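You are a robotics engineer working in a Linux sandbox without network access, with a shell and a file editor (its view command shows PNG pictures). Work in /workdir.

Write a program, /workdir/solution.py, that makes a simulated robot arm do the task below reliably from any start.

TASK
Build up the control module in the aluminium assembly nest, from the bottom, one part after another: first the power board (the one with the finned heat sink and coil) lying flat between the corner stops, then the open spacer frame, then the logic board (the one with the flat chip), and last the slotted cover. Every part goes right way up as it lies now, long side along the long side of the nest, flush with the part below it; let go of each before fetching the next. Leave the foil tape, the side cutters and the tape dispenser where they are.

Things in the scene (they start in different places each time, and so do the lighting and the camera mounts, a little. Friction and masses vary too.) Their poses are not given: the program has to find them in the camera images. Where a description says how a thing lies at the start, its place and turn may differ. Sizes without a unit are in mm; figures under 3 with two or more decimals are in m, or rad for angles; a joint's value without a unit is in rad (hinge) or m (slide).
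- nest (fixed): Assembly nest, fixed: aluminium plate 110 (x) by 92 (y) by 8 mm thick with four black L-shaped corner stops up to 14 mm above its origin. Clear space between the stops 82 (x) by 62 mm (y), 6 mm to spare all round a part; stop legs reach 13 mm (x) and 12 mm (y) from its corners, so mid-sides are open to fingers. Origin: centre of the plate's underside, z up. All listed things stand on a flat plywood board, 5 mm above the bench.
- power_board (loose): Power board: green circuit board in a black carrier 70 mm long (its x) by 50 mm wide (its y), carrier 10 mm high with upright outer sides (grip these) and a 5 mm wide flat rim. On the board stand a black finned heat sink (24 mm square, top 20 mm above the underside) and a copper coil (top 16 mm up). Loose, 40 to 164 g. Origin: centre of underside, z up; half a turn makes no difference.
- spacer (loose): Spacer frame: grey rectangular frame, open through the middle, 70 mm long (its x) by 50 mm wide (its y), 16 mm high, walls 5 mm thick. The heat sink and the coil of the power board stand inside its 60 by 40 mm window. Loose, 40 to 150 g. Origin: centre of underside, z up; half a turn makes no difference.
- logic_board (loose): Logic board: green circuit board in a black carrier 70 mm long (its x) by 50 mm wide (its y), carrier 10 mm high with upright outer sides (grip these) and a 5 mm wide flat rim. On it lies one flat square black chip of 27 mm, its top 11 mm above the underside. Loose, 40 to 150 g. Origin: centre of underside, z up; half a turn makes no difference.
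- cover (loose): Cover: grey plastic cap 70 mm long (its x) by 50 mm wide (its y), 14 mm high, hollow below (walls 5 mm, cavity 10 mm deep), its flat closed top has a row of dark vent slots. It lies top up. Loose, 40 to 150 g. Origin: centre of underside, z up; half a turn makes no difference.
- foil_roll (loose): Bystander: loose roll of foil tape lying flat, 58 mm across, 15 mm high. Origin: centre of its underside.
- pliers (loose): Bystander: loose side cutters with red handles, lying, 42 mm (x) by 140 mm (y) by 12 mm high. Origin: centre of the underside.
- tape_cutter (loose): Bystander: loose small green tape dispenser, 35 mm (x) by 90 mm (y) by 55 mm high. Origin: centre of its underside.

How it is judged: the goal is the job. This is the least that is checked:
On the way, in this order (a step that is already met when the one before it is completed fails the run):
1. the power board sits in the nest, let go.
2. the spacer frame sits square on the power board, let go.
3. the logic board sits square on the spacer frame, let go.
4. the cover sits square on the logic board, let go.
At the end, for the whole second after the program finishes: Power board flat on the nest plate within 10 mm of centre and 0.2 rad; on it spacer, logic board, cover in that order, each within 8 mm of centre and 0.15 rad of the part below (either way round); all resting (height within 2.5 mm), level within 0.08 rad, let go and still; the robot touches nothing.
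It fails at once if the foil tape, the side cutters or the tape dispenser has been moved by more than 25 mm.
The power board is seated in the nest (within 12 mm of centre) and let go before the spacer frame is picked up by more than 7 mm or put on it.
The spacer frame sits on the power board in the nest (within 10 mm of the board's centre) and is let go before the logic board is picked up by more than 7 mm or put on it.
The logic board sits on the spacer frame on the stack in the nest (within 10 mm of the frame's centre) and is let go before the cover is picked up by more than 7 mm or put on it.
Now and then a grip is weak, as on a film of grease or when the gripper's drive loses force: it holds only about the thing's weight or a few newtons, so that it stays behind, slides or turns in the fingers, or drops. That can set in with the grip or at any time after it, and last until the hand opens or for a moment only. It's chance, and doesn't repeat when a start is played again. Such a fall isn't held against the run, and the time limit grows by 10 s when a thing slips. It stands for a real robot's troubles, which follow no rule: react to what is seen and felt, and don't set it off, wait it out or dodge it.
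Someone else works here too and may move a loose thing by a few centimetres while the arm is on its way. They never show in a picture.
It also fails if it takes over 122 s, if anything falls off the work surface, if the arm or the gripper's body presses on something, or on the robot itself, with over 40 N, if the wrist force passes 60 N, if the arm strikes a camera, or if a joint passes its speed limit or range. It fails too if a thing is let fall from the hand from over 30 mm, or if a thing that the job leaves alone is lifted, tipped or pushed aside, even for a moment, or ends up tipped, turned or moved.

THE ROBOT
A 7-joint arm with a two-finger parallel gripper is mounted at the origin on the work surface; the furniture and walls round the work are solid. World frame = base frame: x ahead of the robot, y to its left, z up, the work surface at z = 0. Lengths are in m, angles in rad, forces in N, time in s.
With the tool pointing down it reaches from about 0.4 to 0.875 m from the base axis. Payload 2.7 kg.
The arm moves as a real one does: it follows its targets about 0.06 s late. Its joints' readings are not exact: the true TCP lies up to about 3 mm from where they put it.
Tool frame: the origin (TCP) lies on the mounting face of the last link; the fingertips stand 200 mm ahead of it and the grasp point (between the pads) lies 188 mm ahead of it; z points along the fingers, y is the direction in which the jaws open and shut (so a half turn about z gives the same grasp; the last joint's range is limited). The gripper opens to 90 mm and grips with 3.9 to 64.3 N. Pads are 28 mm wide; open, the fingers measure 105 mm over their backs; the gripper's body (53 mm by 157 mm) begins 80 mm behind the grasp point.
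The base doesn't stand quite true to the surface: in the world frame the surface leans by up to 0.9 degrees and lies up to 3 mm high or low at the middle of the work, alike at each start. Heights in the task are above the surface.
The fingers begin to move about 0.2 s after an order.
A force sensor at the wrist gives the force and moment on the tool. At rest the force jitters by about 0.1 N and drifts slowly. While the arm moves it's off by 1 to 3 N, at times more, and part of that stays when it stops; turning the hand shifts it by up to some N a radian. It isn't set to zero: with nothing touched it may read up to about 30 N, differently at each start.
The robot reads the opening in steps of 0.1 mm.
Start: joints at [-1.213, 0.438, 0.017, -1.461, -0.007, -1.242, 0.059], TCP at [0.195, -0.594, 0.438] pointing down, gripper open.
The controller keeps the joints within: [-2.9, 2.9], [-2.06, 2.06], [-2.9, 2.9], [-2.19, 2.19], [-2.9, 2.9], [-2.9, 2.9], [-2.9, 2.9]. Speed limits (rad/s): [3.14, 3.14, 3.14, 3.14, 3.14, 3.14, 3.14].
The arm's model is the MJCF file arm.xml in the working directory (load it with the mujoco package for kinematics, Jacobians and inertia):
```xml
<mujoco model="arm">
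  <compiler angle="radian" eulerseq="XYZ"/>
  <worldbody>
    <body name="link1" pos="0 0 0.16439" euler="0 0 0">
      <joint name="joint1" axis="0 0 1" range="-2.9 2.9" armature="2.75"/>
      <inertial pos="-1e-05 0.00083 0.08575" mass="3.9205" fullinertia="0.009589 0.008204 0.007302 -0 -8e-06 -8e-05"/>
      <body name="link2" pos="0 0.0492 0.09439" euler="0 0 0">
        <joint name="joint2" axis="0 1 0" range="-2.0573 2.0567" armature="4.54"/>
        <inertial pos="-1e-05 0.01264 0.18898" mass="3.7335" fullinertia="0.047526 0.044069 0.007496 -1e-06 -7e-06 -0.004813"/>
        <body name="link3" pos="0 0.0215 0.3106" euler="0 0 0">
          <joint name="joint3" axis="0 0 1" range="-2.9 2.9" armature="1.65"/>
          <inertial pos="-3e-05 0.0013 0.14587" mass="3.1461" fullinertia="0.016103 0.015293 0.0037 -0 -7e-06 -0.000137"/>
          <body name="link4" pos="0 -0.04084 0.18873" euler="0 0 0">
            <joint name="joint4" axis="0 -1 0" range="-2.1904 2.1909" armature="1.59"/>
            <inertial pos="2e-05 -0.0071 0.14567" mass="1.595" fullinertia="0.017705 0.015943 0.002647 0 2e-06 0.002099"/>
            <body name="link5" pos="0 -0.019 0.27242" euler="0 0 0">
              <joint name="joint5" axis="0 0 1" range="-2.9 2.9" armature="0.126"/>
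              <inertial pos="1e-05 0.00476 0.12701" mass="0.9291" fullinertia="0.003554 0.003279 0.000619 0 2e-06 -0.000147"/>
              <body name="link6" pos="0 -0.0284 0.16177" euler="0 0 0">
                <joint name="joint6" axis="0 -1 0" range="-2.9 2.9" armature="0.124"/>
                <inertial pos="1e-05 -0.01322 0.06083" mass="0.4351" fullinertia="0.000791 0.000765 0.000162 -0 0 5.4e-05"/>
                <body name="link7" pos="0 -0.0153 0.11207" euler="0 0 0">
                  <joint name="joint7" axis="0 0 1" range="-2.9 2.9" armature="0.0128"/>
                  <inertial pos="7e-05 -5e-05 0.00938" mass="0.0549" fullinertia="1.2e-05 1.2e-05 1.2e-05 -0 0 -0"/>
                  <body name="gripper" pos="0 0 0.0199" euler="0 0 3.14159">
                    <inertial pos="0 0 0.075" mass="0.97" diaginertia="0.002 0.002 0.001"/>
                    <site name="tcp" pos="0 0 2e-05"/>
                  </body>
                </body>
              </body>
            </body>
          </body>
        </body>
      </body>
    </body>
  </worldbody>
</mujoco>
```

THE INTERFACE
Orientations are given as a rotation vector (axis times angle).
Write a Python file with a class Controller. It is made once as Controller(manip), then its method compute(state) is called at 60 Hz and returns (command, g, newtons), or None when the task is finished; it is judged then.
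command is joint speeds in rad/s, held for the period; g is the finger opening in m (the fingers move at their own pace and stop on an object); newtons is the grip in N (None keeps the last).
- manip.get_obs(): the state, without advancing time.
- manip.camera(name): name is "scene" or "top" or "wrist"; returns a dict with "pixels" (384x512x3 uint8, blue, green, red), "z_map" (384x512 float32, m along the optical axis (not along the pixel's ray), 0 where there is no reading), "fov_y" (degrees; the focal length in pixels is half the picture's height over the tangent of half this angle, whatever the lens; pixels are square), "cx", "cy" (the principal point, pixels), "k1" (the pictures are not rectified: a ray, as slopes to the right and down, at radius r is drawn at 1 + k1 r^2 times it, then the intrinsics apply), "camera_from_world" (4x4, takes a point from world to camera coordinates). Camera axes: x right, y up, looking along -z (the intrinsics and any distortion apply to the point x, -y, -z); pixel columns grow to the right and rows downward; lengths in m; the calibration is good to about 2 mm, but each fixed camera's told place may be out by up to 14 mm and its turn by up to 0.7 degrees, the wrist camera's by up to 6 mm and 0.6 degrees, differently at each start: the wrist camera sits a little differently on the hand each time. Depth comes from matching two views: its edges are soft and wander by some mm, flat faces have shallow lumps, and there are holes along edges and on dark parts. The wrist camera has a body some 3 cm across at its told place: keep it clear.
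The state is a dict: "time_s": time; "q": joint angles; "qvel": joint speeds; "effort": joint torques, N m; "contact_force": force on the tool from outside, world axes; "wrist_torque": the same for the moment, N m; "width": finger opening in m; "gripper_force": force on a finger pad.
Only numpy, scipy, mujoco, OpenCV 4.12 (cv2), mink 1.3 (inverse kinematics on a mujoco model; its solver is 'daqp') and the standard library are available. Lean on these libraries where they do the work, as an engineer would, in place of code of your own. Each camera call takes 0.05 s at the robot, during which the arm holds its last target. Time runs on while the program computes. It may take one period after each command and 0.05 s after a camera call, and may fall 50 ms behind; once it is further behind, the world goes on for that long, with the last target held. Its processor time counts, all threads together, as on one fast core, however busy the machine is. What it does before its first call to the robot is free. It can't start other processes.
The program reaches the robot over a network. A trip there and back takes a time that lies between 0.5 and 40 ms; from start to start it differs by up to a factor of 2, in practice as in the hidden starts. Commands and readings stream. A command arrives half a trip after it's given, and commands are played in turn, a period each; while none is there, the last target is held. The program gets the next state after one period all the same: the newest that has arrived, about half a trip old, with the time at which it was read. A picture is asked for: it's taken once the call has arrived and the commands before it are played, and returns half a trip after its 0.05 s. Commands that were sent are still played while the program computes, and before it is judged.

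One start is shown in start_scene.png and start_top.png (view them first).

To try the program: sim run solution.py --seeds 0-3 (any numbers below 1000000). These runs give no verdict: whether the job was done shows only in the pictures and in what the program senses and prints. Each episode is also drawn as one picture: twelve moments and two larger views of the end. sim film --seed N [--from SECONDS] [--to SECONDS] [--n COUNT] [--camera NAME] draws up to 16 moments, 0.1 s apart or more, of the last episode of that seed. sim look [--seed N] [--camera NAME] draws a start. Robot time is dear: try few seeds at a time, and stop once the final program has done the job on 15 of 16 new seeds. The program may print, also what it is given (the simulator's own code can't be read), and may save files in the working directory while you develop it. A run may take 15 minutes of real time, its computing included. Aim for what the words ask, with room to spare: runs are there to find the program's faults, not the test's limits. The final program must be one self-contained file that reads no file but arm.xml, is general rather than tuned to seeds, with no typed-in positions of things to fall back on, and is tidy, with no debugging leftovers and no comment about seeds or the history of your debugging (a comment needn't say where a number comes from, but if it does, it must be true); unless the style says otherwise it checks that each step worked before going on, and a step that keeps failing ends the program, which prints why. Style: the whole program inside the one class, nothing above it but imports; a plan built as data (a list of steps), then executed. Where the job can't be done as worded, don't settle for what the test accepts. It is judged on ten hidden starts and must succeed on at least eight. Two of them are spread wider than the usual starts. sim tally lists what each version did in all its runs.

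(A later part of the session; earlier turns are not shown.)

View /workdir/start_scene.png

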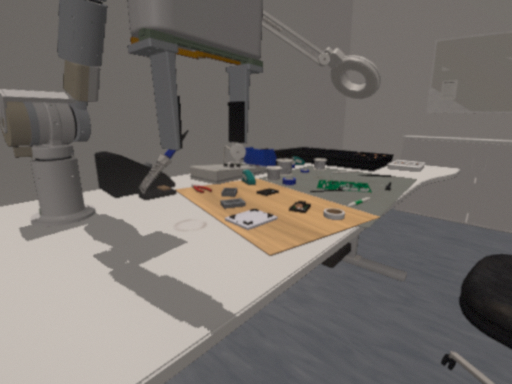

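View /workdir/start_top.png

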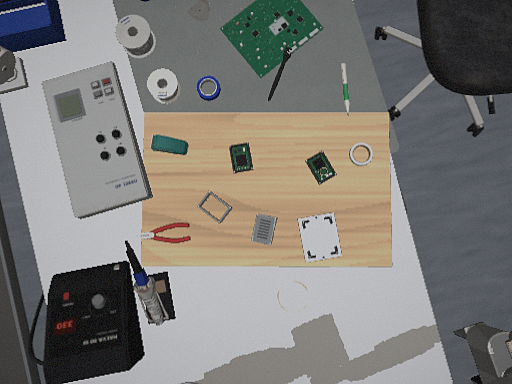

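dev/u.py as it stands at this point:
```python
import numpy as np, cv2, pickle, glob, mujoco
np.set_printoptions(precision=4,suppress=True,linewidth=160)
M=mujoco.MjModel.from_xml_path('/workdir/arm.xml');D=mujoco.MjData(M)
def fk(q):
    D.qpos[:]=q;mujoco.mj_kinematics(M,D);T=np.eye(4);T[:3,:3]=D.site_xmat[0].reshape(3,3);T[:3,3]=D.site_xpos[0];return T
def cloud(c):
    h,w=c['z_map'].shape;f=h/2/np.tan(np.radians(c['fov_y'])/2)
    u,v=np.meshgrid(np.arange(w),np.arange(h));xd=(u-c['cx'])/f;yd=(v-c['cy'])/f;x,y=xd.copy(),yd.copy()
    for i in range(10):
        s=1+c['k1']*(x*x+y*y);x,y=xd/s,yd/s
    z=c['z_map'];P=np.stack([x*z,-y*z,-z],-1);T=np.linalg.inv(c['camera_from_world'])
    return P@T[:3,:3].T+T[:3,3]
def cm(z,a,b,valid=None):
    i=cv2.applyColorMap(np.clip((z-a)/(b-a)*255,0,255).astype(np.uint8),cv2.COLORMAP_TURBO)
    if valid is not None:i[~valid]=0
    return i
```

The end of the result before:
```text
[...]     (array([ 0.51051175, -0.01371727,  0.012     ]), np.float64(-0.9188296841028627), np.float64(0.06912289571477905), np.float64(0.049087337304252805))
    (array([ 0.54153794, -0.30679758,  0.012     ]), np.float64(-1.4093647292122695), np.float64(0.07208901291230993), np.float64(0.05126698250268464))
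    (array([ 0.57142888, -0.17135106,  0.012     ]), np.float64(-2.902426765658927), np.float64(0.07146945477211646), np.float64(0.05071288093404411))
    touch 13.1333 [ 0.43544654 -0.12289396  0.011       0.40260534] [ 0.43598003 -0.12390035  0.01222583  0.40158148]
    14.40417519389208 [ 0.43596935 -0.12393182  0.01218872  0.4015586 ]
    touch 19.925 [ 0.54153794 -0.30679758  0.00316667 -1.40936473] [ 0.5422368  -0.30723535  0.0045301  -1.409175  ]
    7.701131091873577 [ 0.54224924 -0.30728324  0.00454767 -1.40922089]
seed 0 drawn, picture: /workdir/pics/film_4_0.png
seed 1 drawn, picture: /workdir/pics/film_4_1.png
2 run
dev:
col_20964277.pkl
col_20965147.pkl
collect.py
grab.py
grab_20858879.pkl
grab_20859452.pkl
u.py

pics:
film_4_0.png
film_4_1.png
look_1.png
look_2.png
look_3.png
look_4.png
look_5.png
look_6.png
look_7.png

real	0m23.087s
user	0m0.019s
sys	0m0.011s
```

```bash
cd /workdir/dev; python -c "
from u import *
for n,f in enumerate(sorted(glob.glob('col_*pkl'))):
  pics,log=pickle.load(open(f,'rb'))
  print([p[0] for p in pics])
  ims=[]
  for t,c,st in pics[1:]:
    if t[0]=='t' or t in('h1','h2','h3','l0'):continue
    P=cloud(c);i=c['pixels'].copy();cv2.putText(i,t,(5,20),0,.7,(0,0,255),2);ims.append(np.vstack([i,cm(P[...,2],-.005,.035,c['z_map']>0)]))
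  ims+=[ims[0]*0]*(12-len(ims))
  cv2.imwrite(f'/tmp/a{n}.png',np.vstack([np.hstack(ims[:4]),np.hstack(ims[4:8])]));cv2.imwrite(f'/tmp/b{n}.png',np.hstack(ims[8:12]))
  if n==0:
    for st,p,q,g in log[::30]:print('%.2f'%st['time_s'],p,(st['q']-q)*1000,st['contact_force'],st['width'],st['gripper_force'])
"
```

View /tmp/a0.png

View /tmp/b0.png

```text
['top', 'survey', 'survey2', 'h0', 'n2', 'l0', 't0', 'h1', 'l1', 't1', 'g', 'held', 'h2', 'l2', 'h3', 'l3', 'h4', 'l4']
0.00 [ 0.1946 -0.5935  0.2373 -1.2541] [-11.4485  -1.523   16.3755  -1.4023  -7.1288  -1.9392   5.6995] [ 2.6756  4.9357 -8.254 ] 0.089655 0.0
0.55 [ 0.2097 -0.5767  0.2399 -1.2024] [-11.9106   7.9227   0.5103  12.7571  -0.7694  -2.0937   5.9316] [ 2.0959  5.1298 -9.7342] 0.089655 0.0
1.05 [ 0.2787 -0.5     0.2517 -0.9658] [-32.0805  12.5515  -0.0544  15.0255  -0.2397  -0.3084  11.9548] [ 2.1925  5.1573 -7.7443] 0.089655 0.0
1.55 [ 0.3892 -0.3773  0.2707 -0.587 ] [-44.9868   1.9114  -0.0974  -0.8332  -0.2639  12.1641  10.7686] [ 1.8411  6.4468 -7.7252] 0.089655 0.0
2.05 [ 0.4945 -0.2602  0.2887 -0.2257] [-31.1181 -19.6559  -0.0285 -23.9068  -0.2423  14.5516  10.5806] [ 4.6632  5.5267 -7.7373] 0.089655 0.0
2.55 [ 0.552  -0.1964  0.2986 -0.0287] [ -8.8284 -11.4207   0.0172 -11.5522  -0.224    6.6661   4.9123] [ 2.102   5.0011 -8.2819] 0.089655 0.0
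3.05 [ 0.5604 -0.187   0.3     0.    ] [-0.2043 -0.8812 -0.0314  0.5797 -0.2888  0.2359 -0.0642] [ 2.2332  4.7257 -8.3321] 0.089655 0.0
3.60 [ 0.5604 -0.187   0.2719  0.    ] [ -0.2265 -10.9174   0.009   36.7483  -0.3069 -38.6033  -0.1172] [ 1.5265  4.8596 -7.9009] 0.089655 0.0
4.10 [ 0.5604 -0.187   0.2     0.    ] [-0.2133  0.9523  0.0274  4.5057  0.6463 -2.4763 -0.1239] [ 1.9606  4.9233 -8.576 ] 0.089655 0.0
4.65 [ 0.5523 -0.1772  0.1658 -0.1256] [ -6.791  -11.1849   0.0827  39.3854   0.6263 -41.2088 -68.9683] [ 3.4614  4.1031 -7.2308] 0.089655 0.0
5.15 [ 0.532  -0.1524  0.08   -0.4406] [ 0.9591 -3.3346  0.0164 -0.7967  0.6508 -0.7283 -2.5212] [ 1.6171  4.5087 -9.004 ] 0.089655 0.0
5.70 [ 0.532  -0.1524  0.08   -0.4213] [ 0.9674 -0.9789 -0.0188 -0.8847  0.6519 -0.0416 13.6118] [ 2.0238  4.5978 -8.1044] 0.089655 0.0
6.20 [ 0.532  -0.1524  0.08    0.0277] [  1.0463  -0.8241  -0.0708  -0.8464   0.6798  -0.0559 102.5398] [ 1.8286  4.5449 -7.7027] 0.089655 0.0
6.70 [ 0.532  -0.1524  0.08    0.97  ] [  1.0492  -0.7504  -0.1158  -0.8374   0.7127  -0.0709 141.324 ] [ 4.451   4.0889 -7.0213] 0.089655 0.0
7.20 [ 0.532  -0.1524  0.08    1.7408] [ 0.9753 -0.8222 -0.034  -0.8317  0.7067 -0.0556 76.6468] [ 1.8138  4.2033 -8.0621] 0.089655 0.0
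7.70 [ 0.532  -0.1524  0.08    1.9156] [ 0.9241 -0.8582  0.0589 -0.8062  0.6953 -0.0531  1.2817] [ 2.5917  4.3339 -8.451 ] 0.089655 0.0
8.25 [ 0.532  -0.1524  0.08    1.9064] [ 0.9459 -0.8273 -0.7532  0.8119  0.6496 -0.0558 -8.8447] [ 2.5331  3.8391 -8.178 ] 0.089655 0.0
8.75 [ 0.532  -0.1524  0.08    1.5218] [  0.8682  -0.8371  -1.1699   0.7865   0.5744  -0.0127 -93.8861] [ 3.6363  4.5044 -7.8725] 0.089655 0.0
9.25 [ 0.532  -0.1524  0.08    0.6039] [   0.8573   -0.8129   -1.1112    0.7918    0.5535   -0.0032 -142.4749] [ 2.1917  4.1774 -8.0351] 0.089655 0.0
9.75 [ 0.532  -0.1524  0.08   -0.2152] [  0.8746  -0.8406  -1.1385   0.8175   0.5793  -0.0412 -86.4068] [ 2.0308  4.1483 -8.3175] 0.089655 0.0
10.25 [ 0.532  -0.1524  0.08   -0.4406] [ 0.9033 -0.8082 -1.2867  0.7752  0.688  -0.0104 -3.7695] [ 1.7772  5.035  -8.2042] 0.089655 0.0
10.75 [ 0.532  -0.1524  0.035  -0.4406] [ 0.978   1.8938 -1.1801  5.5806 -0.2747 -0.5887 -0.1653] [ 1.7131  4.2816 -8.679 ] 0.089655 0.0
11.30 [ 0.532  -0.1524  0.0285 -0.4406] [-0.1957 -7.8434 -1.268   3.2904 -0.3229 -7.6937  0.1686] [ 1.5464  4.4337 -8.127 ] 0.089655 0.0
11.80 [ 0.532  -0.1524  0.022  -0.4406] [-0.2502 -1.7524 -1.2352  0.4186 -0.2709  0.1608  0.188 ] [ 2.3904  5.0744 -8.1074] 0.089655 0.0
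12.30 [ 0.532  -0.1524  0.017  -0.4406] [-0.2365 -1.8692 -1.2425  1.2316 -0.2822 -1.3203  0.1337] [ 1.8093  5.2941 -8.5504] 0.089655 0.0
12.80 [ 0.532  -0.1524  0.012  -0.4406] [-0.2532 -1.9444 -1.1885  1.1119 -0.2887 -1.3356  0.1746] [ 2.0432  5.0341 -8.167 ] 0.089655 0.0
13.35 [ 0.532  -0.1524  0.0113 -0.4406] [-0.2859 -1.5419  0.0108  1.1486 -0.4124 -1.147   0.1991] [0.7487 4.8408 1.7886] 0.089655 4.952797710793675
13.85 [ 0.532  -0.1524  0.028  -0.4406] [-0.2152 23.1849  0.0811 -6.4512 -0.2862 27.5082  0.1216] [ 1.9062  5.2529 -9.3701] 0.089655 0.0
14.35 [ 0.5432 -0.1525  0.08   -0.4634] [ -4.3229 -13.5555   0.0678 -26.0781  -0.3082  10.3667 -19.7242] [ 0.9198  5.3772 -8.8154] 0.089655 0.0
14.85 [ 0.6691 -0.1541  0.08   -0.7199] [ -6.5314 -14.2674   0.1438 -18.7396  -0.2876  12.5283 -16.5274] [ 2.783   5.2072 -9.365 ] 0.089655 0.0
15.40 [ 0.67   -0.1541  0.0774 -0.7217] [-0.2435 -5.5022  0.13    2.9038 -0.2758 -4.4406 -0.0594] [ 2.1237  4.7431 -7.8059] 0.089655 0.0
15.90 [ 0.67   -0.1541  0.035  -0.7217] [ 0.1557  2.1085  0.1106  1.4724 -0.255  -1.2372 -0.0949] [ 2.2617  5.1072 -8.2435] 0.089655 0.0
16.46 [ 0.67   -0.1541  0.0228 -0.7217] [ 0.1489 -9.6589  0.0841  2.8686 -0.2856 -4.9627 -0.0437] [ 1.9707  4.5238 -7.5986] 0.089655 0.0
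16.96 [ 0.67   -0.1541  0.0208 -0.7217] [ 0.1651 -2.3255  0.0988  0.9015 -0.2384 -1.466  -0.0687] [ 1.9077  4.7251 -8.4899] 0.089655 0.0
17.46 [ 0.67   -0.1541  0.0158 -0.7217] [ 0.1569 -1.6411  0.1062  0.9979 -0.297  -1.0567 -0.0841] [ 2.2027  4.7575 -8.6558] 0.089655 0.0
17.96 [ 0.67   -0.1541  0.0108 -0.7217] [ 0.136  -1.6743  0.1123  1.1303 -0.2982 -1.1183 -0.0923] [ 2.0566  5.5396 -8.0173] 0.089655 0.0
18.46 [ 0.67   -0.1541  0.0058 -0.7217] [ 0.1303 -1.695   0.1255  1.0972 -0.3221 -1.0825  0.2712] [ 2.2028  4.7082 -8.1705] 0.089655 0.0
18.96 [ 0.67   -0.1541  0.004  -0.7217] [ 0.1482 -1.5972  0.1433  1.1282 -0.2417 -0.9779  0.1913] [ 0.4536  5.4869 -1.7357] 0.089655 3.231003832552233
19.51 [ 0.67   -0.1541  0.007  -0.7217] [ 0.1609  2.2355  0.1173  0.0921 -0.2624  3.9325  0.2065] [ 0.5235  5.4427 -1.8125] 0.089655 3.2303173237960436
20.01 [ 0.67   -0.1541  0.007  -0.7217] [ 0.3021  2.2969  0.2392  0.1287 -0.101   4.2082  0.2589] [ 4.223   7.3413 -4.5368] 0.05289 1.8546182428326574
20.51 [ 0.67   -0.1541  0.007  -0.7217] [ 0.2467  1.1312  0.1231 -0.0478 -0.2738 -1.797   0.2225] [ 2.3658  4.7794 -9.0827] 0.049794 29.99929368495941
21.01 [ 0.67   -0.1541  0.007  -0.7217] [ 0.2281 -0.8299  0.1582 -0.0394 -0.1975 -1.81    0.2334] [ 2.334   5.0526 -8.9909] 0.049794 29.999394714832306
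21.56 [ 0.67   -0.1541  0.0186 -0.7217] [ 0.2377  8.3532  0.1658 -4.728  -0.2673  9.0175  0.2463] [  1.6134   5.4653 -10.3883] 0.049794 29.99931424856186
22.06 [ 0.67   -0.1541  0.027  -0.7217] [ 0.2273 -3.1323  0.1406  0.7879 -0.2561 -0.4363 -0.0678] [ 2.3367  5.3106 -8.8477] 0.049794 29.99908983707428
22.61 [ 0.67   -0.1541  0.007  -0.7217] [ 0.2181 -1.1506  0.1485  3.8894 -0.2552 -1.9401 -0.0698] [ 0.9771  4.8498 -8.9662] 0.049794 29.99895751476288
23.11 [ 0.67   -0.1541  0.007  -0.7217] [ 0.2032 -0.762   0.1401  1.1509 -0.2394 -0.1101 -0.1127] [ 2.3113  4.8827 -8.2488] 0.086043 0.0
23.61 [ 0.67   -0.1541  0.007  -0.7217] [ 0.2114 -0.7521  0.0858  0.905  -0.2577  0.0255 -0.0984] [ 2.3428  4.973  -8.3297] 0.089655 0.0
24.11 [ 0.67   -0.1541  0.069  -0.7217] [  0.245   26.5758   0.1138 -18.1062  -0.2249  32.3759  -0.0973] [ 2.8507  7.1406 -8.386 ] 0.089655 0.0
24.61 [ 0.6435 -0.1835  0.08   -0.8287] [ 24.2341  14.6956   0.2495  29.4367  -0.2218 -14.0454 -23.3096] [ 4.6827  5.5208 -6.8901] 0.089655 0.0
25.11 [ 0.5438 -0.2942  0.08   -1.232 ] [ 20.1931   4.1576   0.0874  11.8647  -0.3256  -8.0341 -17.3879] [ 1.8557  4.3888 -9.822 ] 0.089655 0.0
25.61 [ 0.5342 -0.3049  0.08   -1.2707] [-1.3481 -0.9589  0.1102  1.3843 -0.247  -0.3496 -0.0721] [ 2.8617  5.0778 -8.2723] 0.089655 0.0
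26.16 [ 0.5342 -0.3049  0.035  -1.2707] [-1.389  -9.3704  0.0813  0.4749 -0.2379 -4.2682 -0.0687] [  3.612    3.7741 -11.3553] 0.089655 0.0
26.71 [ 0.5342 -0.3049  0.0463 -1.2707] [-0.1035 13.3743  0.0985 -6.6678 -0.32   20.9855 -0.0766] [ 3.0015  4.478  -9.1224] 0.089655 0.0
27.21 [ 0.5066 -0.3013  0.08   -1.3096] [ 14.0603  27.2838   0.1636  50.1717  -0.2512 -21.3337 -12.3551] [ 3.2941  4.1901 -7.8557] 0.089655 0.0
27.71 [ 0.4358 -0.292   0.08   -1.4095] [ 4.4177 -1.2401  0.0425  2.9559 -0.2821 -2.2642 -0.0362] [ 2.4178  5.0974 -8.0222] 0.089655 0.0
28.26 [ 0.4358 -0.292   0.0463 -1.4095] [  0.128  -30.5585   0.1278  11.0615  -0.2966 -29.3923   0.0247] [ 0.5793  4.7583 -8.0405] 0.089655 0.0
28.81 [ 0.4358 -0.292   0.035  -1.4095] [-0.1876 -2.1429  0.0596 -0.133  -0.2821  0.1241  0.0371] [ 2.8471  5.1524 -8.2301] 0.089655 0.0
29.31 [ 0.4359 -0.2918  0.08   -1.4084] [-0.7176  2.1811  0.1036 -1.4945 -0.284   3.3935  0.4536] [ 2.3278  4.8138 -7.5395] 0.089655 0.0
29.81 [ 0.4611 -0.2319  0.08   -1.1874] [-36.9144   1.9963  -0.0265   9.2719  -0.2436  -6.6413  25.4375] [ 1.8947  6.6318 -8.1807] 0.089655 0.0
30.31 [ 0.5249 -0.0805  0.08   -0.6277] [-44.514  -18.5182  -0.0153 -17.4129  -0.2299   6.9303  37.7324] [ 3.3982  5.911  -7.893 ] 0.089655 0.0
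30.81 [ 0.5653  0.0154  0.08   -0.2734] [ -9.4377 -13.2306   0.1289  -9.3847  -0.2587   4.2349  12.3264] [ 1.7548  5.5286 -8.1966] 0.089655 0.0
31.31 [ 0.5676  0.0208  0.08   -0.2534] [-0.1703 -1.2977  0.0695  0.3995 -0.3196  0.0951 -0.0801] [ 2.5265  4.9599 -8.4298] 0.089655 0.0
31.86 [ 0.5676  0.0208  0.035  -0.2534] [-0.1826 -2.2128  0.1283  7.9497 -0.3001 -8.7825 -0.0797] [ 1.5676  5.9653 -9.8253] 0.089655 0.0
32.41 [ 0.5676  0.0208  0.0463 -0.2534] [-0.1863 16.8327 -1.2694 -4.5413  0.7272 21.7806 -0.1338] [ 3.1272  5.6911 -9.4556] 0.089655 0.0
['top', 'survey', 'survey2', 'h0', 'n2', 'l0', 't0', 'h1', 'l1', 't1', 'g', 'held', 'h2', 'l2', 'h3', 'l3', 'h4', 'l4']
```

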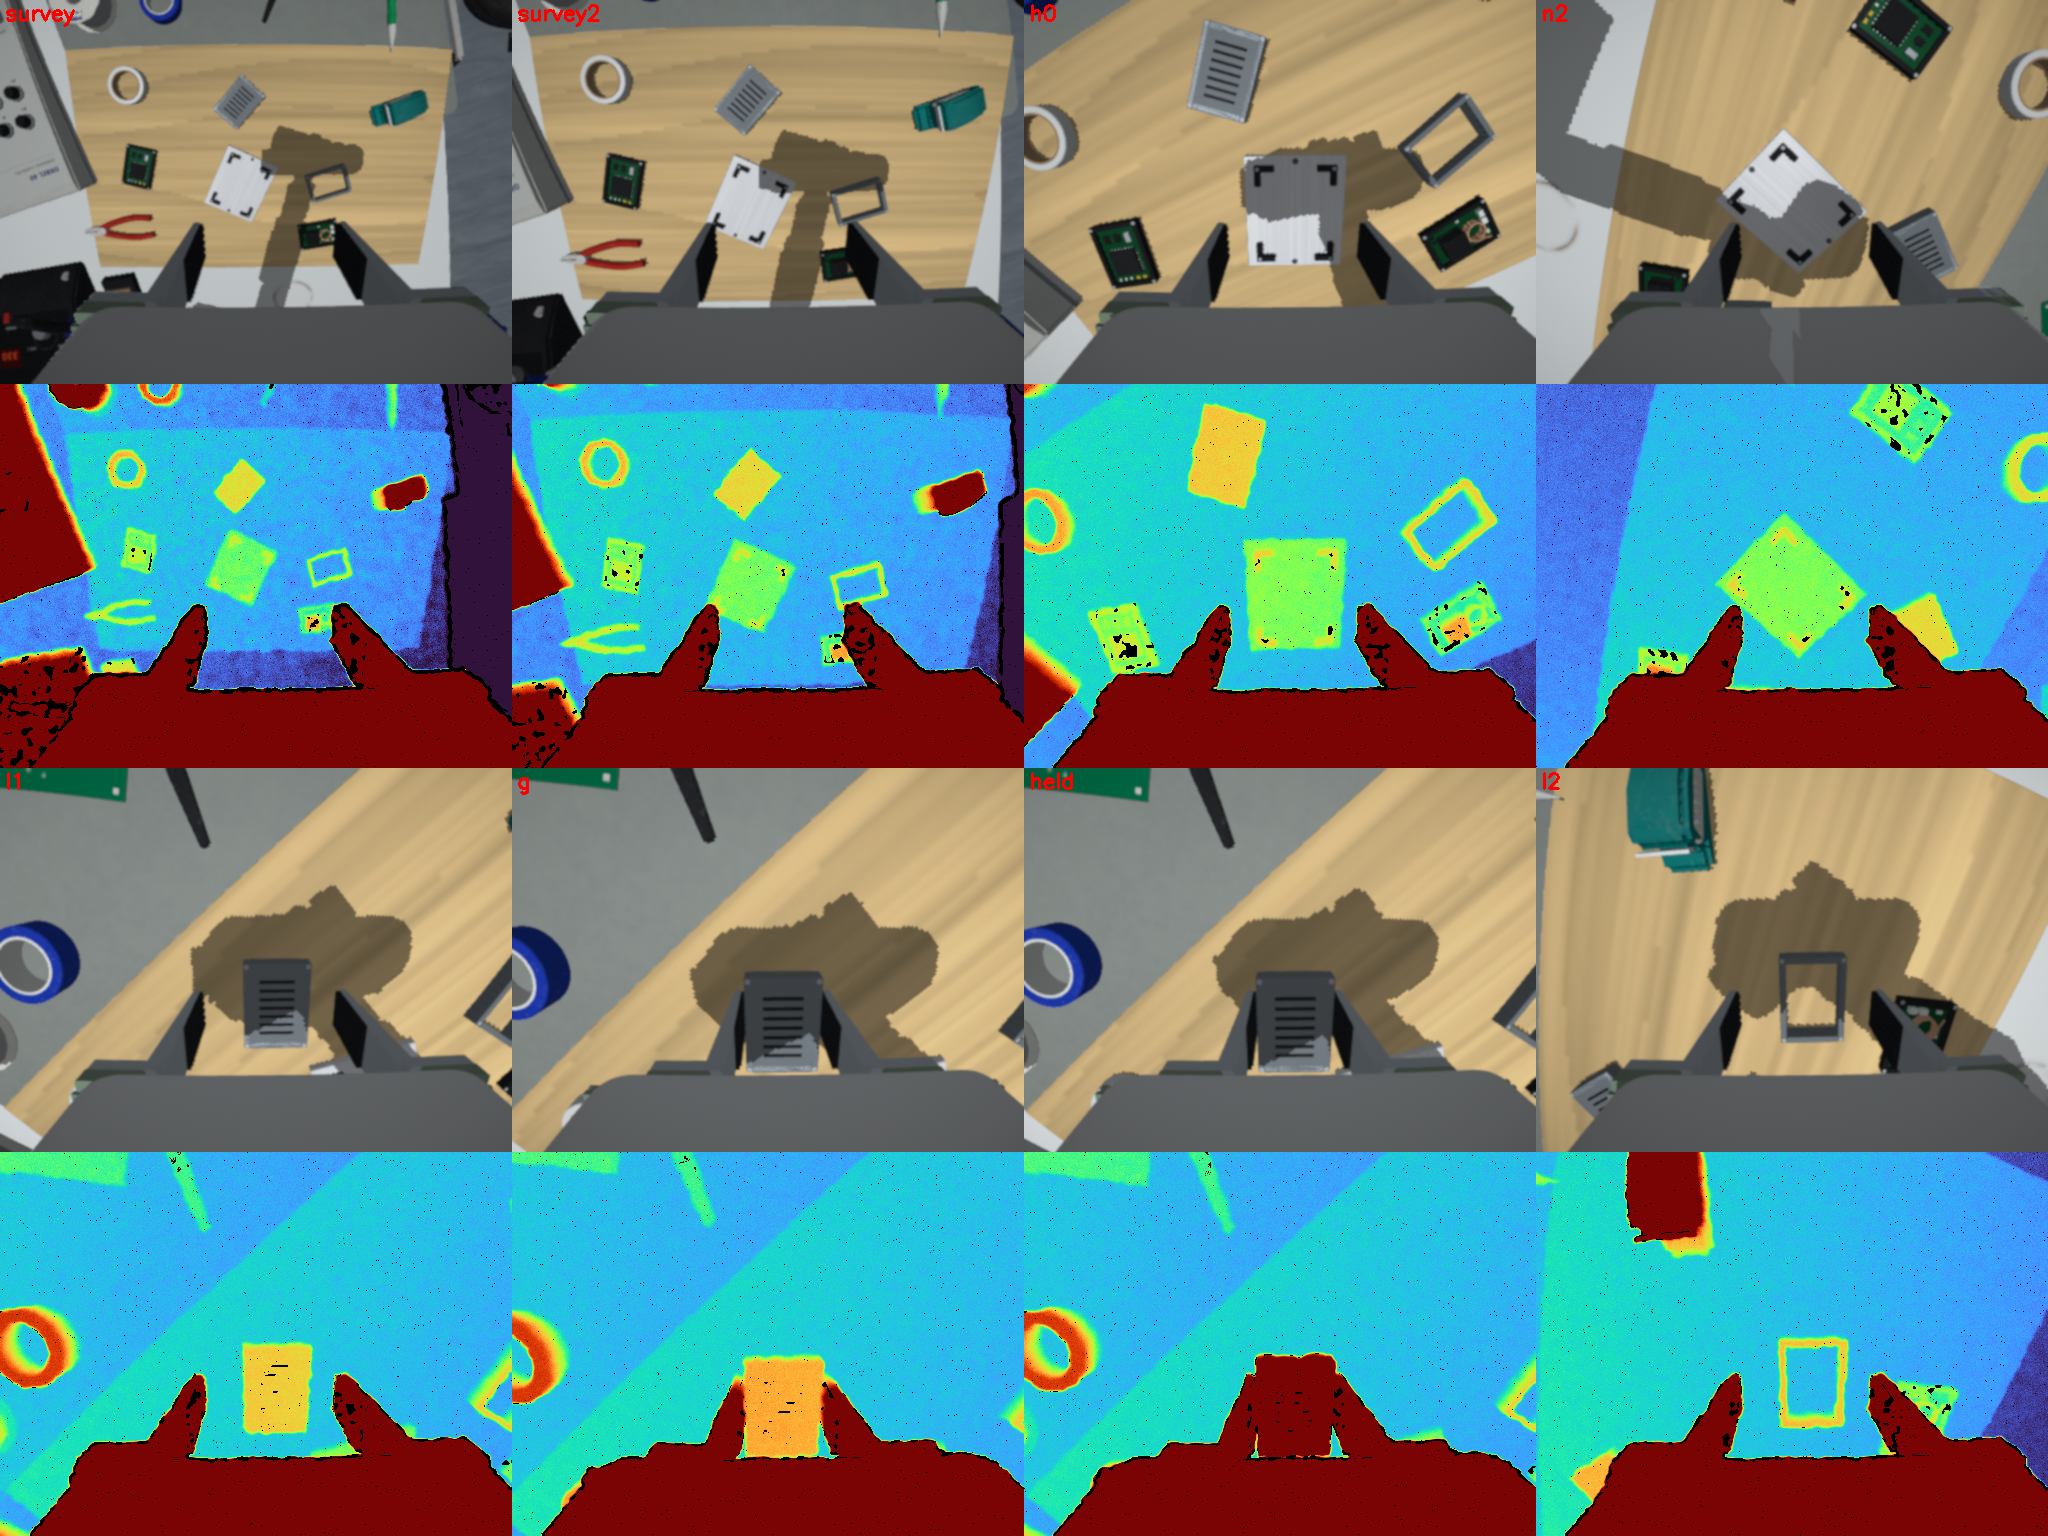

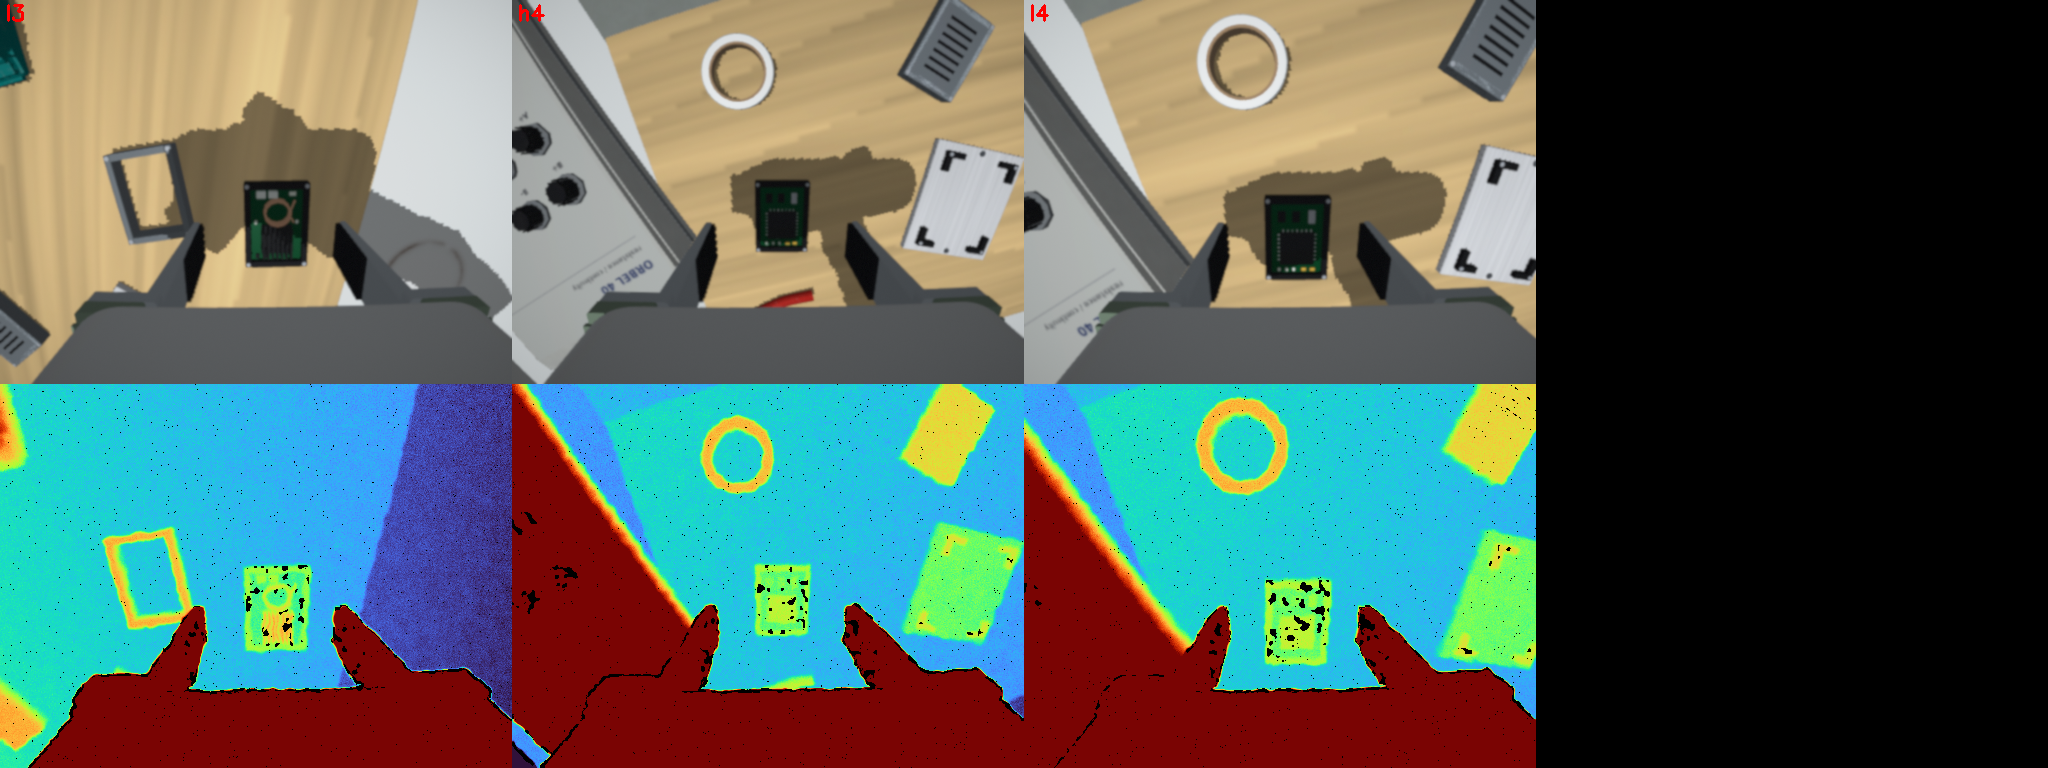

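```bash
cd /workdir/dev; python -c "
from u import *
rows=[]
for n,f in enumerate(sorted(glob.glob('col_*pkl'))):
  pics,log=pickle.load(open(f,'rb'));ims=[]
  for t,c,st in pics[1:]:
    if t not in('l0','held','l2','l3','l4'):continue
    P=cloud(c);sl=np.s_[165:315,205:345];z0=.02 if t=='held' else 0
    ims.append(cv2.resize(np.vstack([(255*(c['pixels'][sl]/255)**.7).astype(np.uint8),cm(P[...,2]-z0,0,.03,c['z_map']>0)[sl]]),None,fx=2.8,fy=2.8,interpolation=0))
  rows.append(np.hstack(ims))
cv2.imwrite('/tmp/m.png',np.vstack(rows))
"
```

View /tmp/m.png

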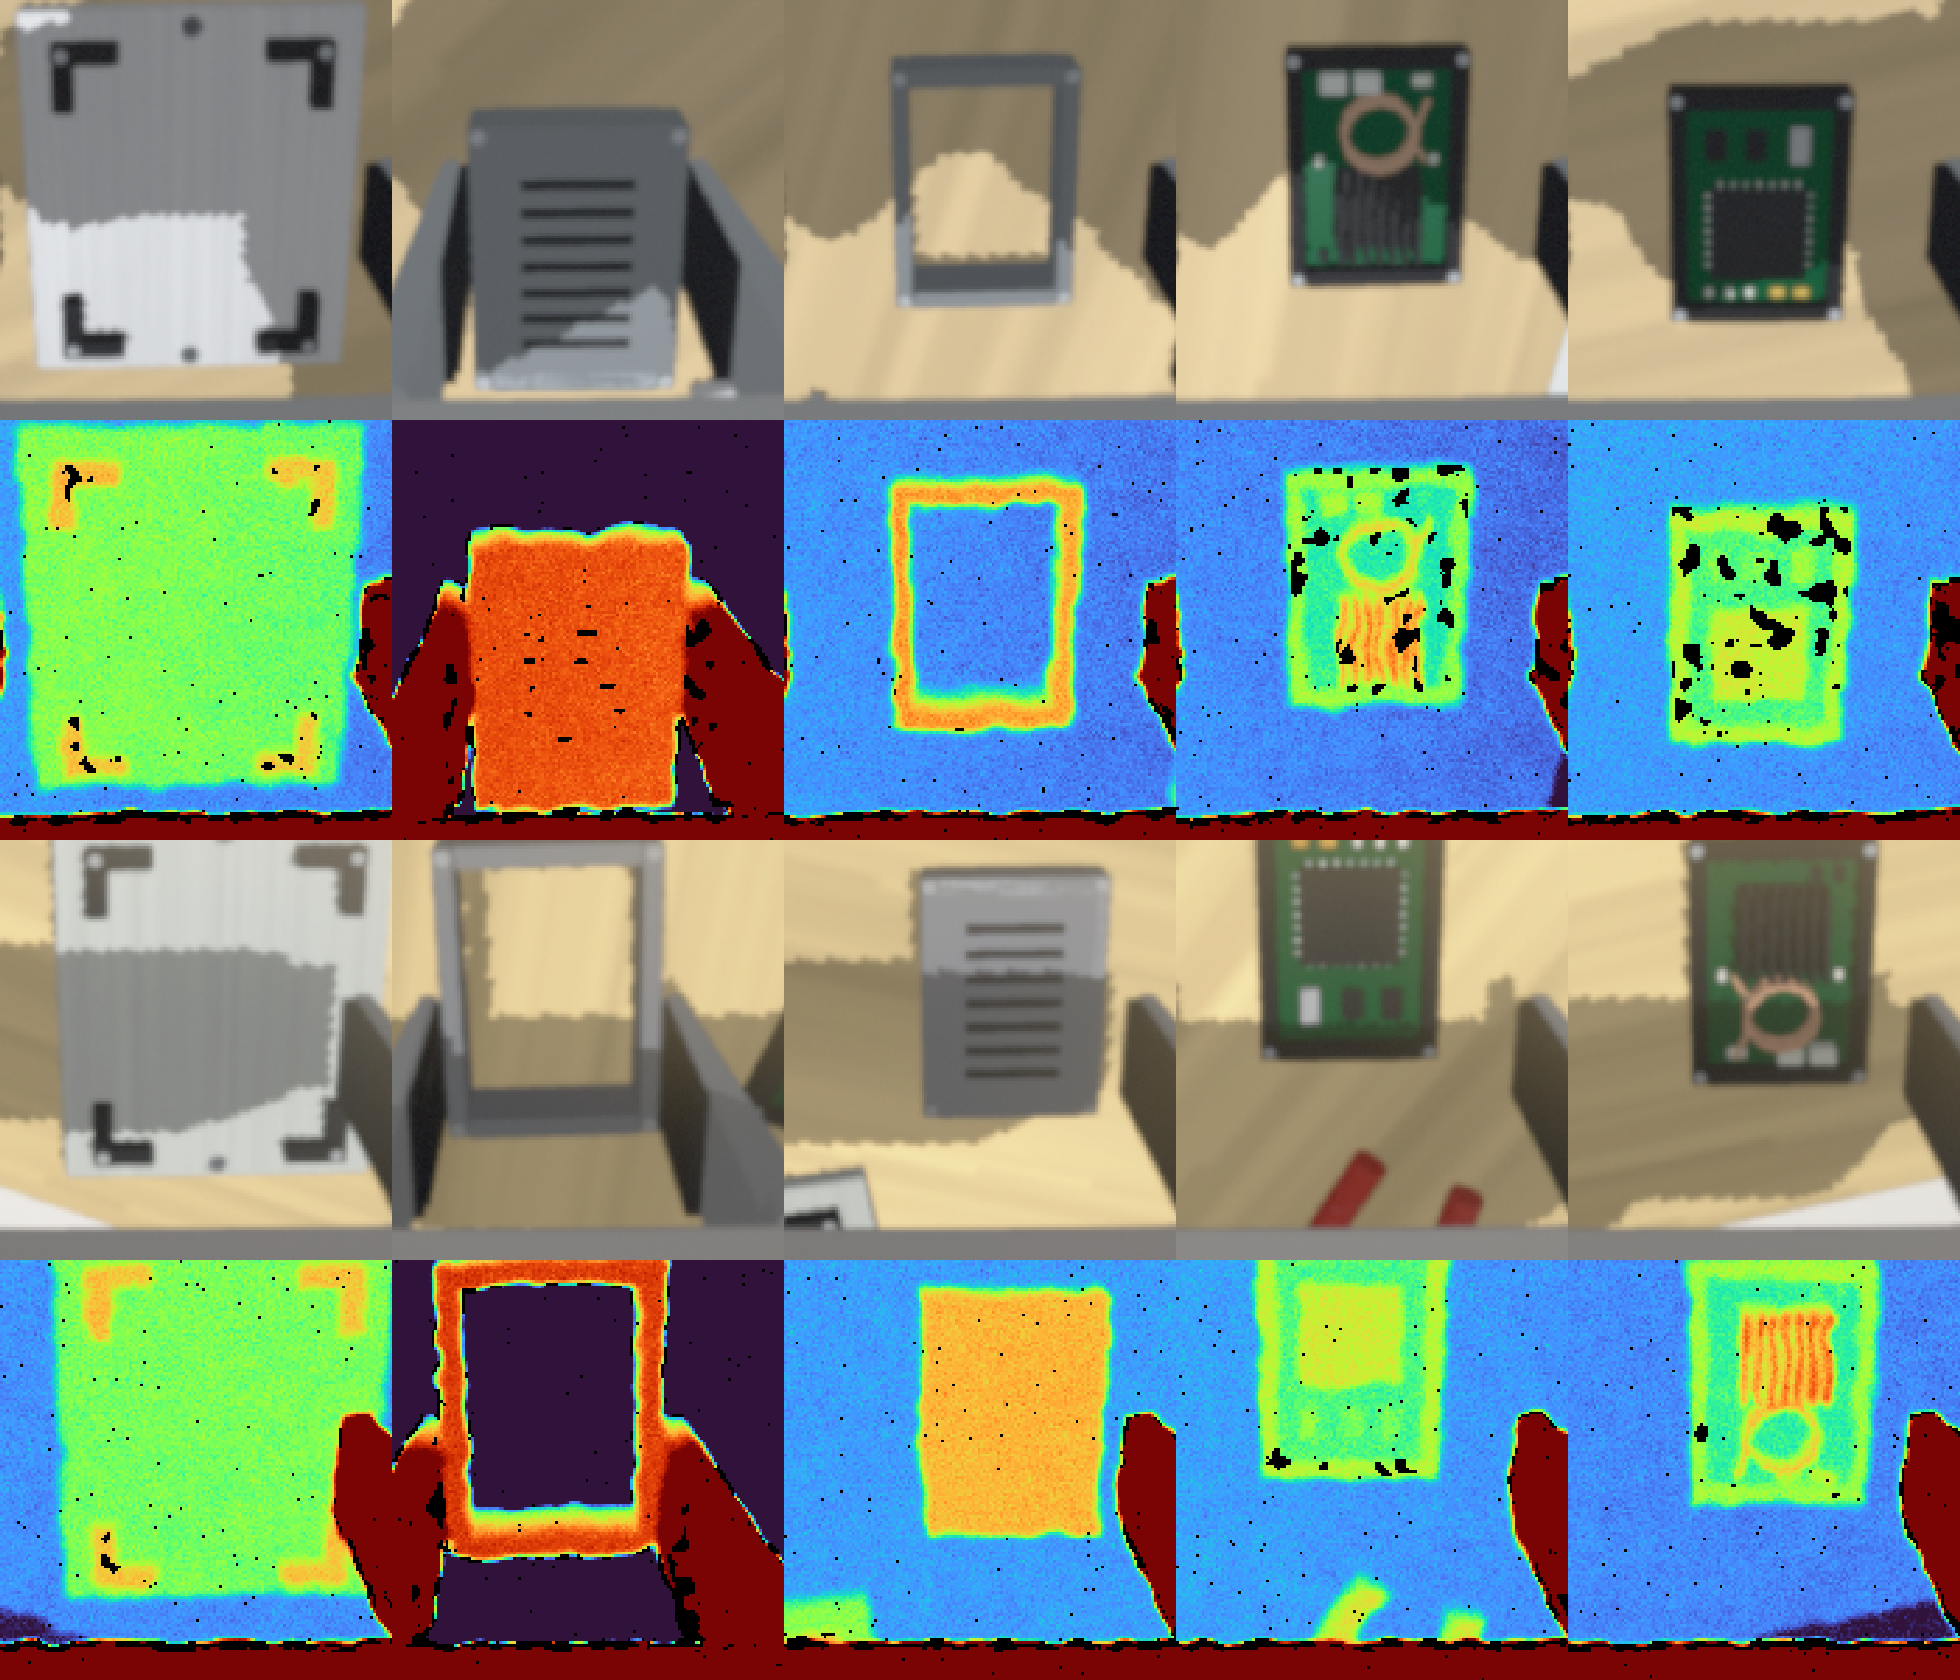

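```bash
cd /workdir/dev; python -c "
from u import *
for n,f in enumerate(sorted(glob.glob('col_*pkl'))):
  pics,log=pickle.load(open(f,'rb'))
  for t,c,st in pics[1::3]:
    m=np.linalg.inv(fk(st['q']))@np.linalg.inv(c['camera_from_world']);print(t,m[:3,3]*1000,m[:3,2])
  P=cloud(pics[0][1]);v=pics[0][1]['z_map']>0
  s=v&(P[...,2]>.07)&(P[...,0]>.33)&(P[...,0]<.8)&(P[...,1]<.2)&(P[...,1]>-.6);Q=P[s];print(Q.min(0),Q.max(0),Q[Q[:,2].argmax()],Q[Q[:,0].argmax()])
  w=[(st['time_s'],g,st['width'],st['gripper_force']) for st,p,q,g in log];i=[k for k in range(len(w)) if w[k][1]==0][0]
  print(np.array(w[i:i+70:4]))
d=pickle.load(open(sorted(glob.glob('grab_*pkl'))[0],'rb'));P=cloud(d['scene']);z=d['scene']['z_map']
s=np.s_[50:100,320:380];Q=P[s][(z[s]>0)&(z[s]<1.7)];print('lamp',Q.min(0),Q.max(0))
import scipy;print(np.__version__,scipy.__version__)
"
```

```text
survey [82.9737 -7.6752 20.284 ] [ 0.2776  0.0006 -0.9607]
n2 [82.9601 -7.666  20.2783] [ 0.2777  0.0006 -0.9607]
h1 [82.9559 -7.6961 20.2737] [ 0.2777  0.0006 -0.9607]
g [82.9779 -7.6608 20.2679] [ 0.2776  0.0006 -0.9607]
l2 [82.9592 -7.6853 20.2811] [ 0.2777  0.0006 -0.9607]
h4 [82.9632 -7.7038 20.277 ] [ 0.2776  0.0006 -0.9607]
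[0.3303 0.0763 0.07  ] [0.6901 0.1991 0.2069] [0.406  0.1068 0.2069] [0.6901 0.1714 0.0706]
[[19.4583  0.      0.0897  3.2307]
 [19.525   0.      0.0897  3.231 ]
 [19.5917  0.      0.0897  3.2309]
 [19.6583  0.      0.0897  3.2306]
 [19.725   0.      0.0855  2.0539]
 [19.7917  0.      0.0786  1.9724]
 [19.8583  0.      0.0708  1.9445]
 [19.925   0.      0.0628  2.2804]
 [19.9917  0.      0.0548  1.8731]
 [20.0583  0.      0.0498 30.041 ]
 [20.125   0.      0.0498 30.3242]
 [20.1917  0.      0.0498 30.5511]
 [20.2583  0.      0.0498 30.6608]
 [20.325   0.      0.0498 30.2399]
 [20.3917  0.      0.0498 30.0029]
 [20.4583  0.      0.0498 29.9994]
 [20.525   0.      0.0498 29.9992]
 [20.5917  0.      0.0498 29.9992]]
survey [82.9527 -7.6667 20.3015] [ 0.2777  0.0007 -0.9607]
n2 [82.9536 -7.6693 20.2832] [ 0.2777  0.0006 -0.9607]
h1 [82.9726 -7.649  20.346 ] [ 0.2777  0.0006 -0.9607]
g [82.9617 -7.6931 20.2699] [ 0.2776  0.0006 -0.9607]
l2 [82.9705 -7.6656 20.28  ] [ 0.2776  0.0006 -0.9607]
h4 [82.9903 -7.6612 20.2517] [ 0.2776  0.0006 -0.9607]
[0.33   0.1041 0.0703] [0.5407 0.1662 0.1965] [0.3878 0.1205 0.1965] [0.5407 0.1366 0.0706]
[[20.725   0.      0.0895  3.8912]
 [20.7917  0.      0.0895  3.8895]
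 [20.8583  0.      0.0895  3.8904]
 [20.925   0.      0.0895  3.8902]
 [20.9917  0.      0.0855  2.0143]
 [21.0583  0.      0.0786  1.8393]
 [21.125   0.      0.0708  1.74  ]
 [21.1917  0.      0.0628  1.6172]
 [21.2583  0.      0.0548  1.5649]
 [21.325   0.      0.0502 29.9682]
 [21.3917  0.      0.0502 29.9084]
 [21.4583  0.      0.0502 29.9018]
 [21.525   0.      0.0501 29.7079]
 [21.5917  0.      0.0501 29.7051]
 [21.6583  0.      0.0501 29.7046]
 [21.725   0.      0.0501 29.7053]
 [21.7917  0.      0.0501 29.705 ]
 [21.8583  0.      0.0501 29.705 ]]
lamp [ 1.2496 -0.0197  0.4321] [1.7558 0.296  0.7156]
2.3.5 1.16.1
```

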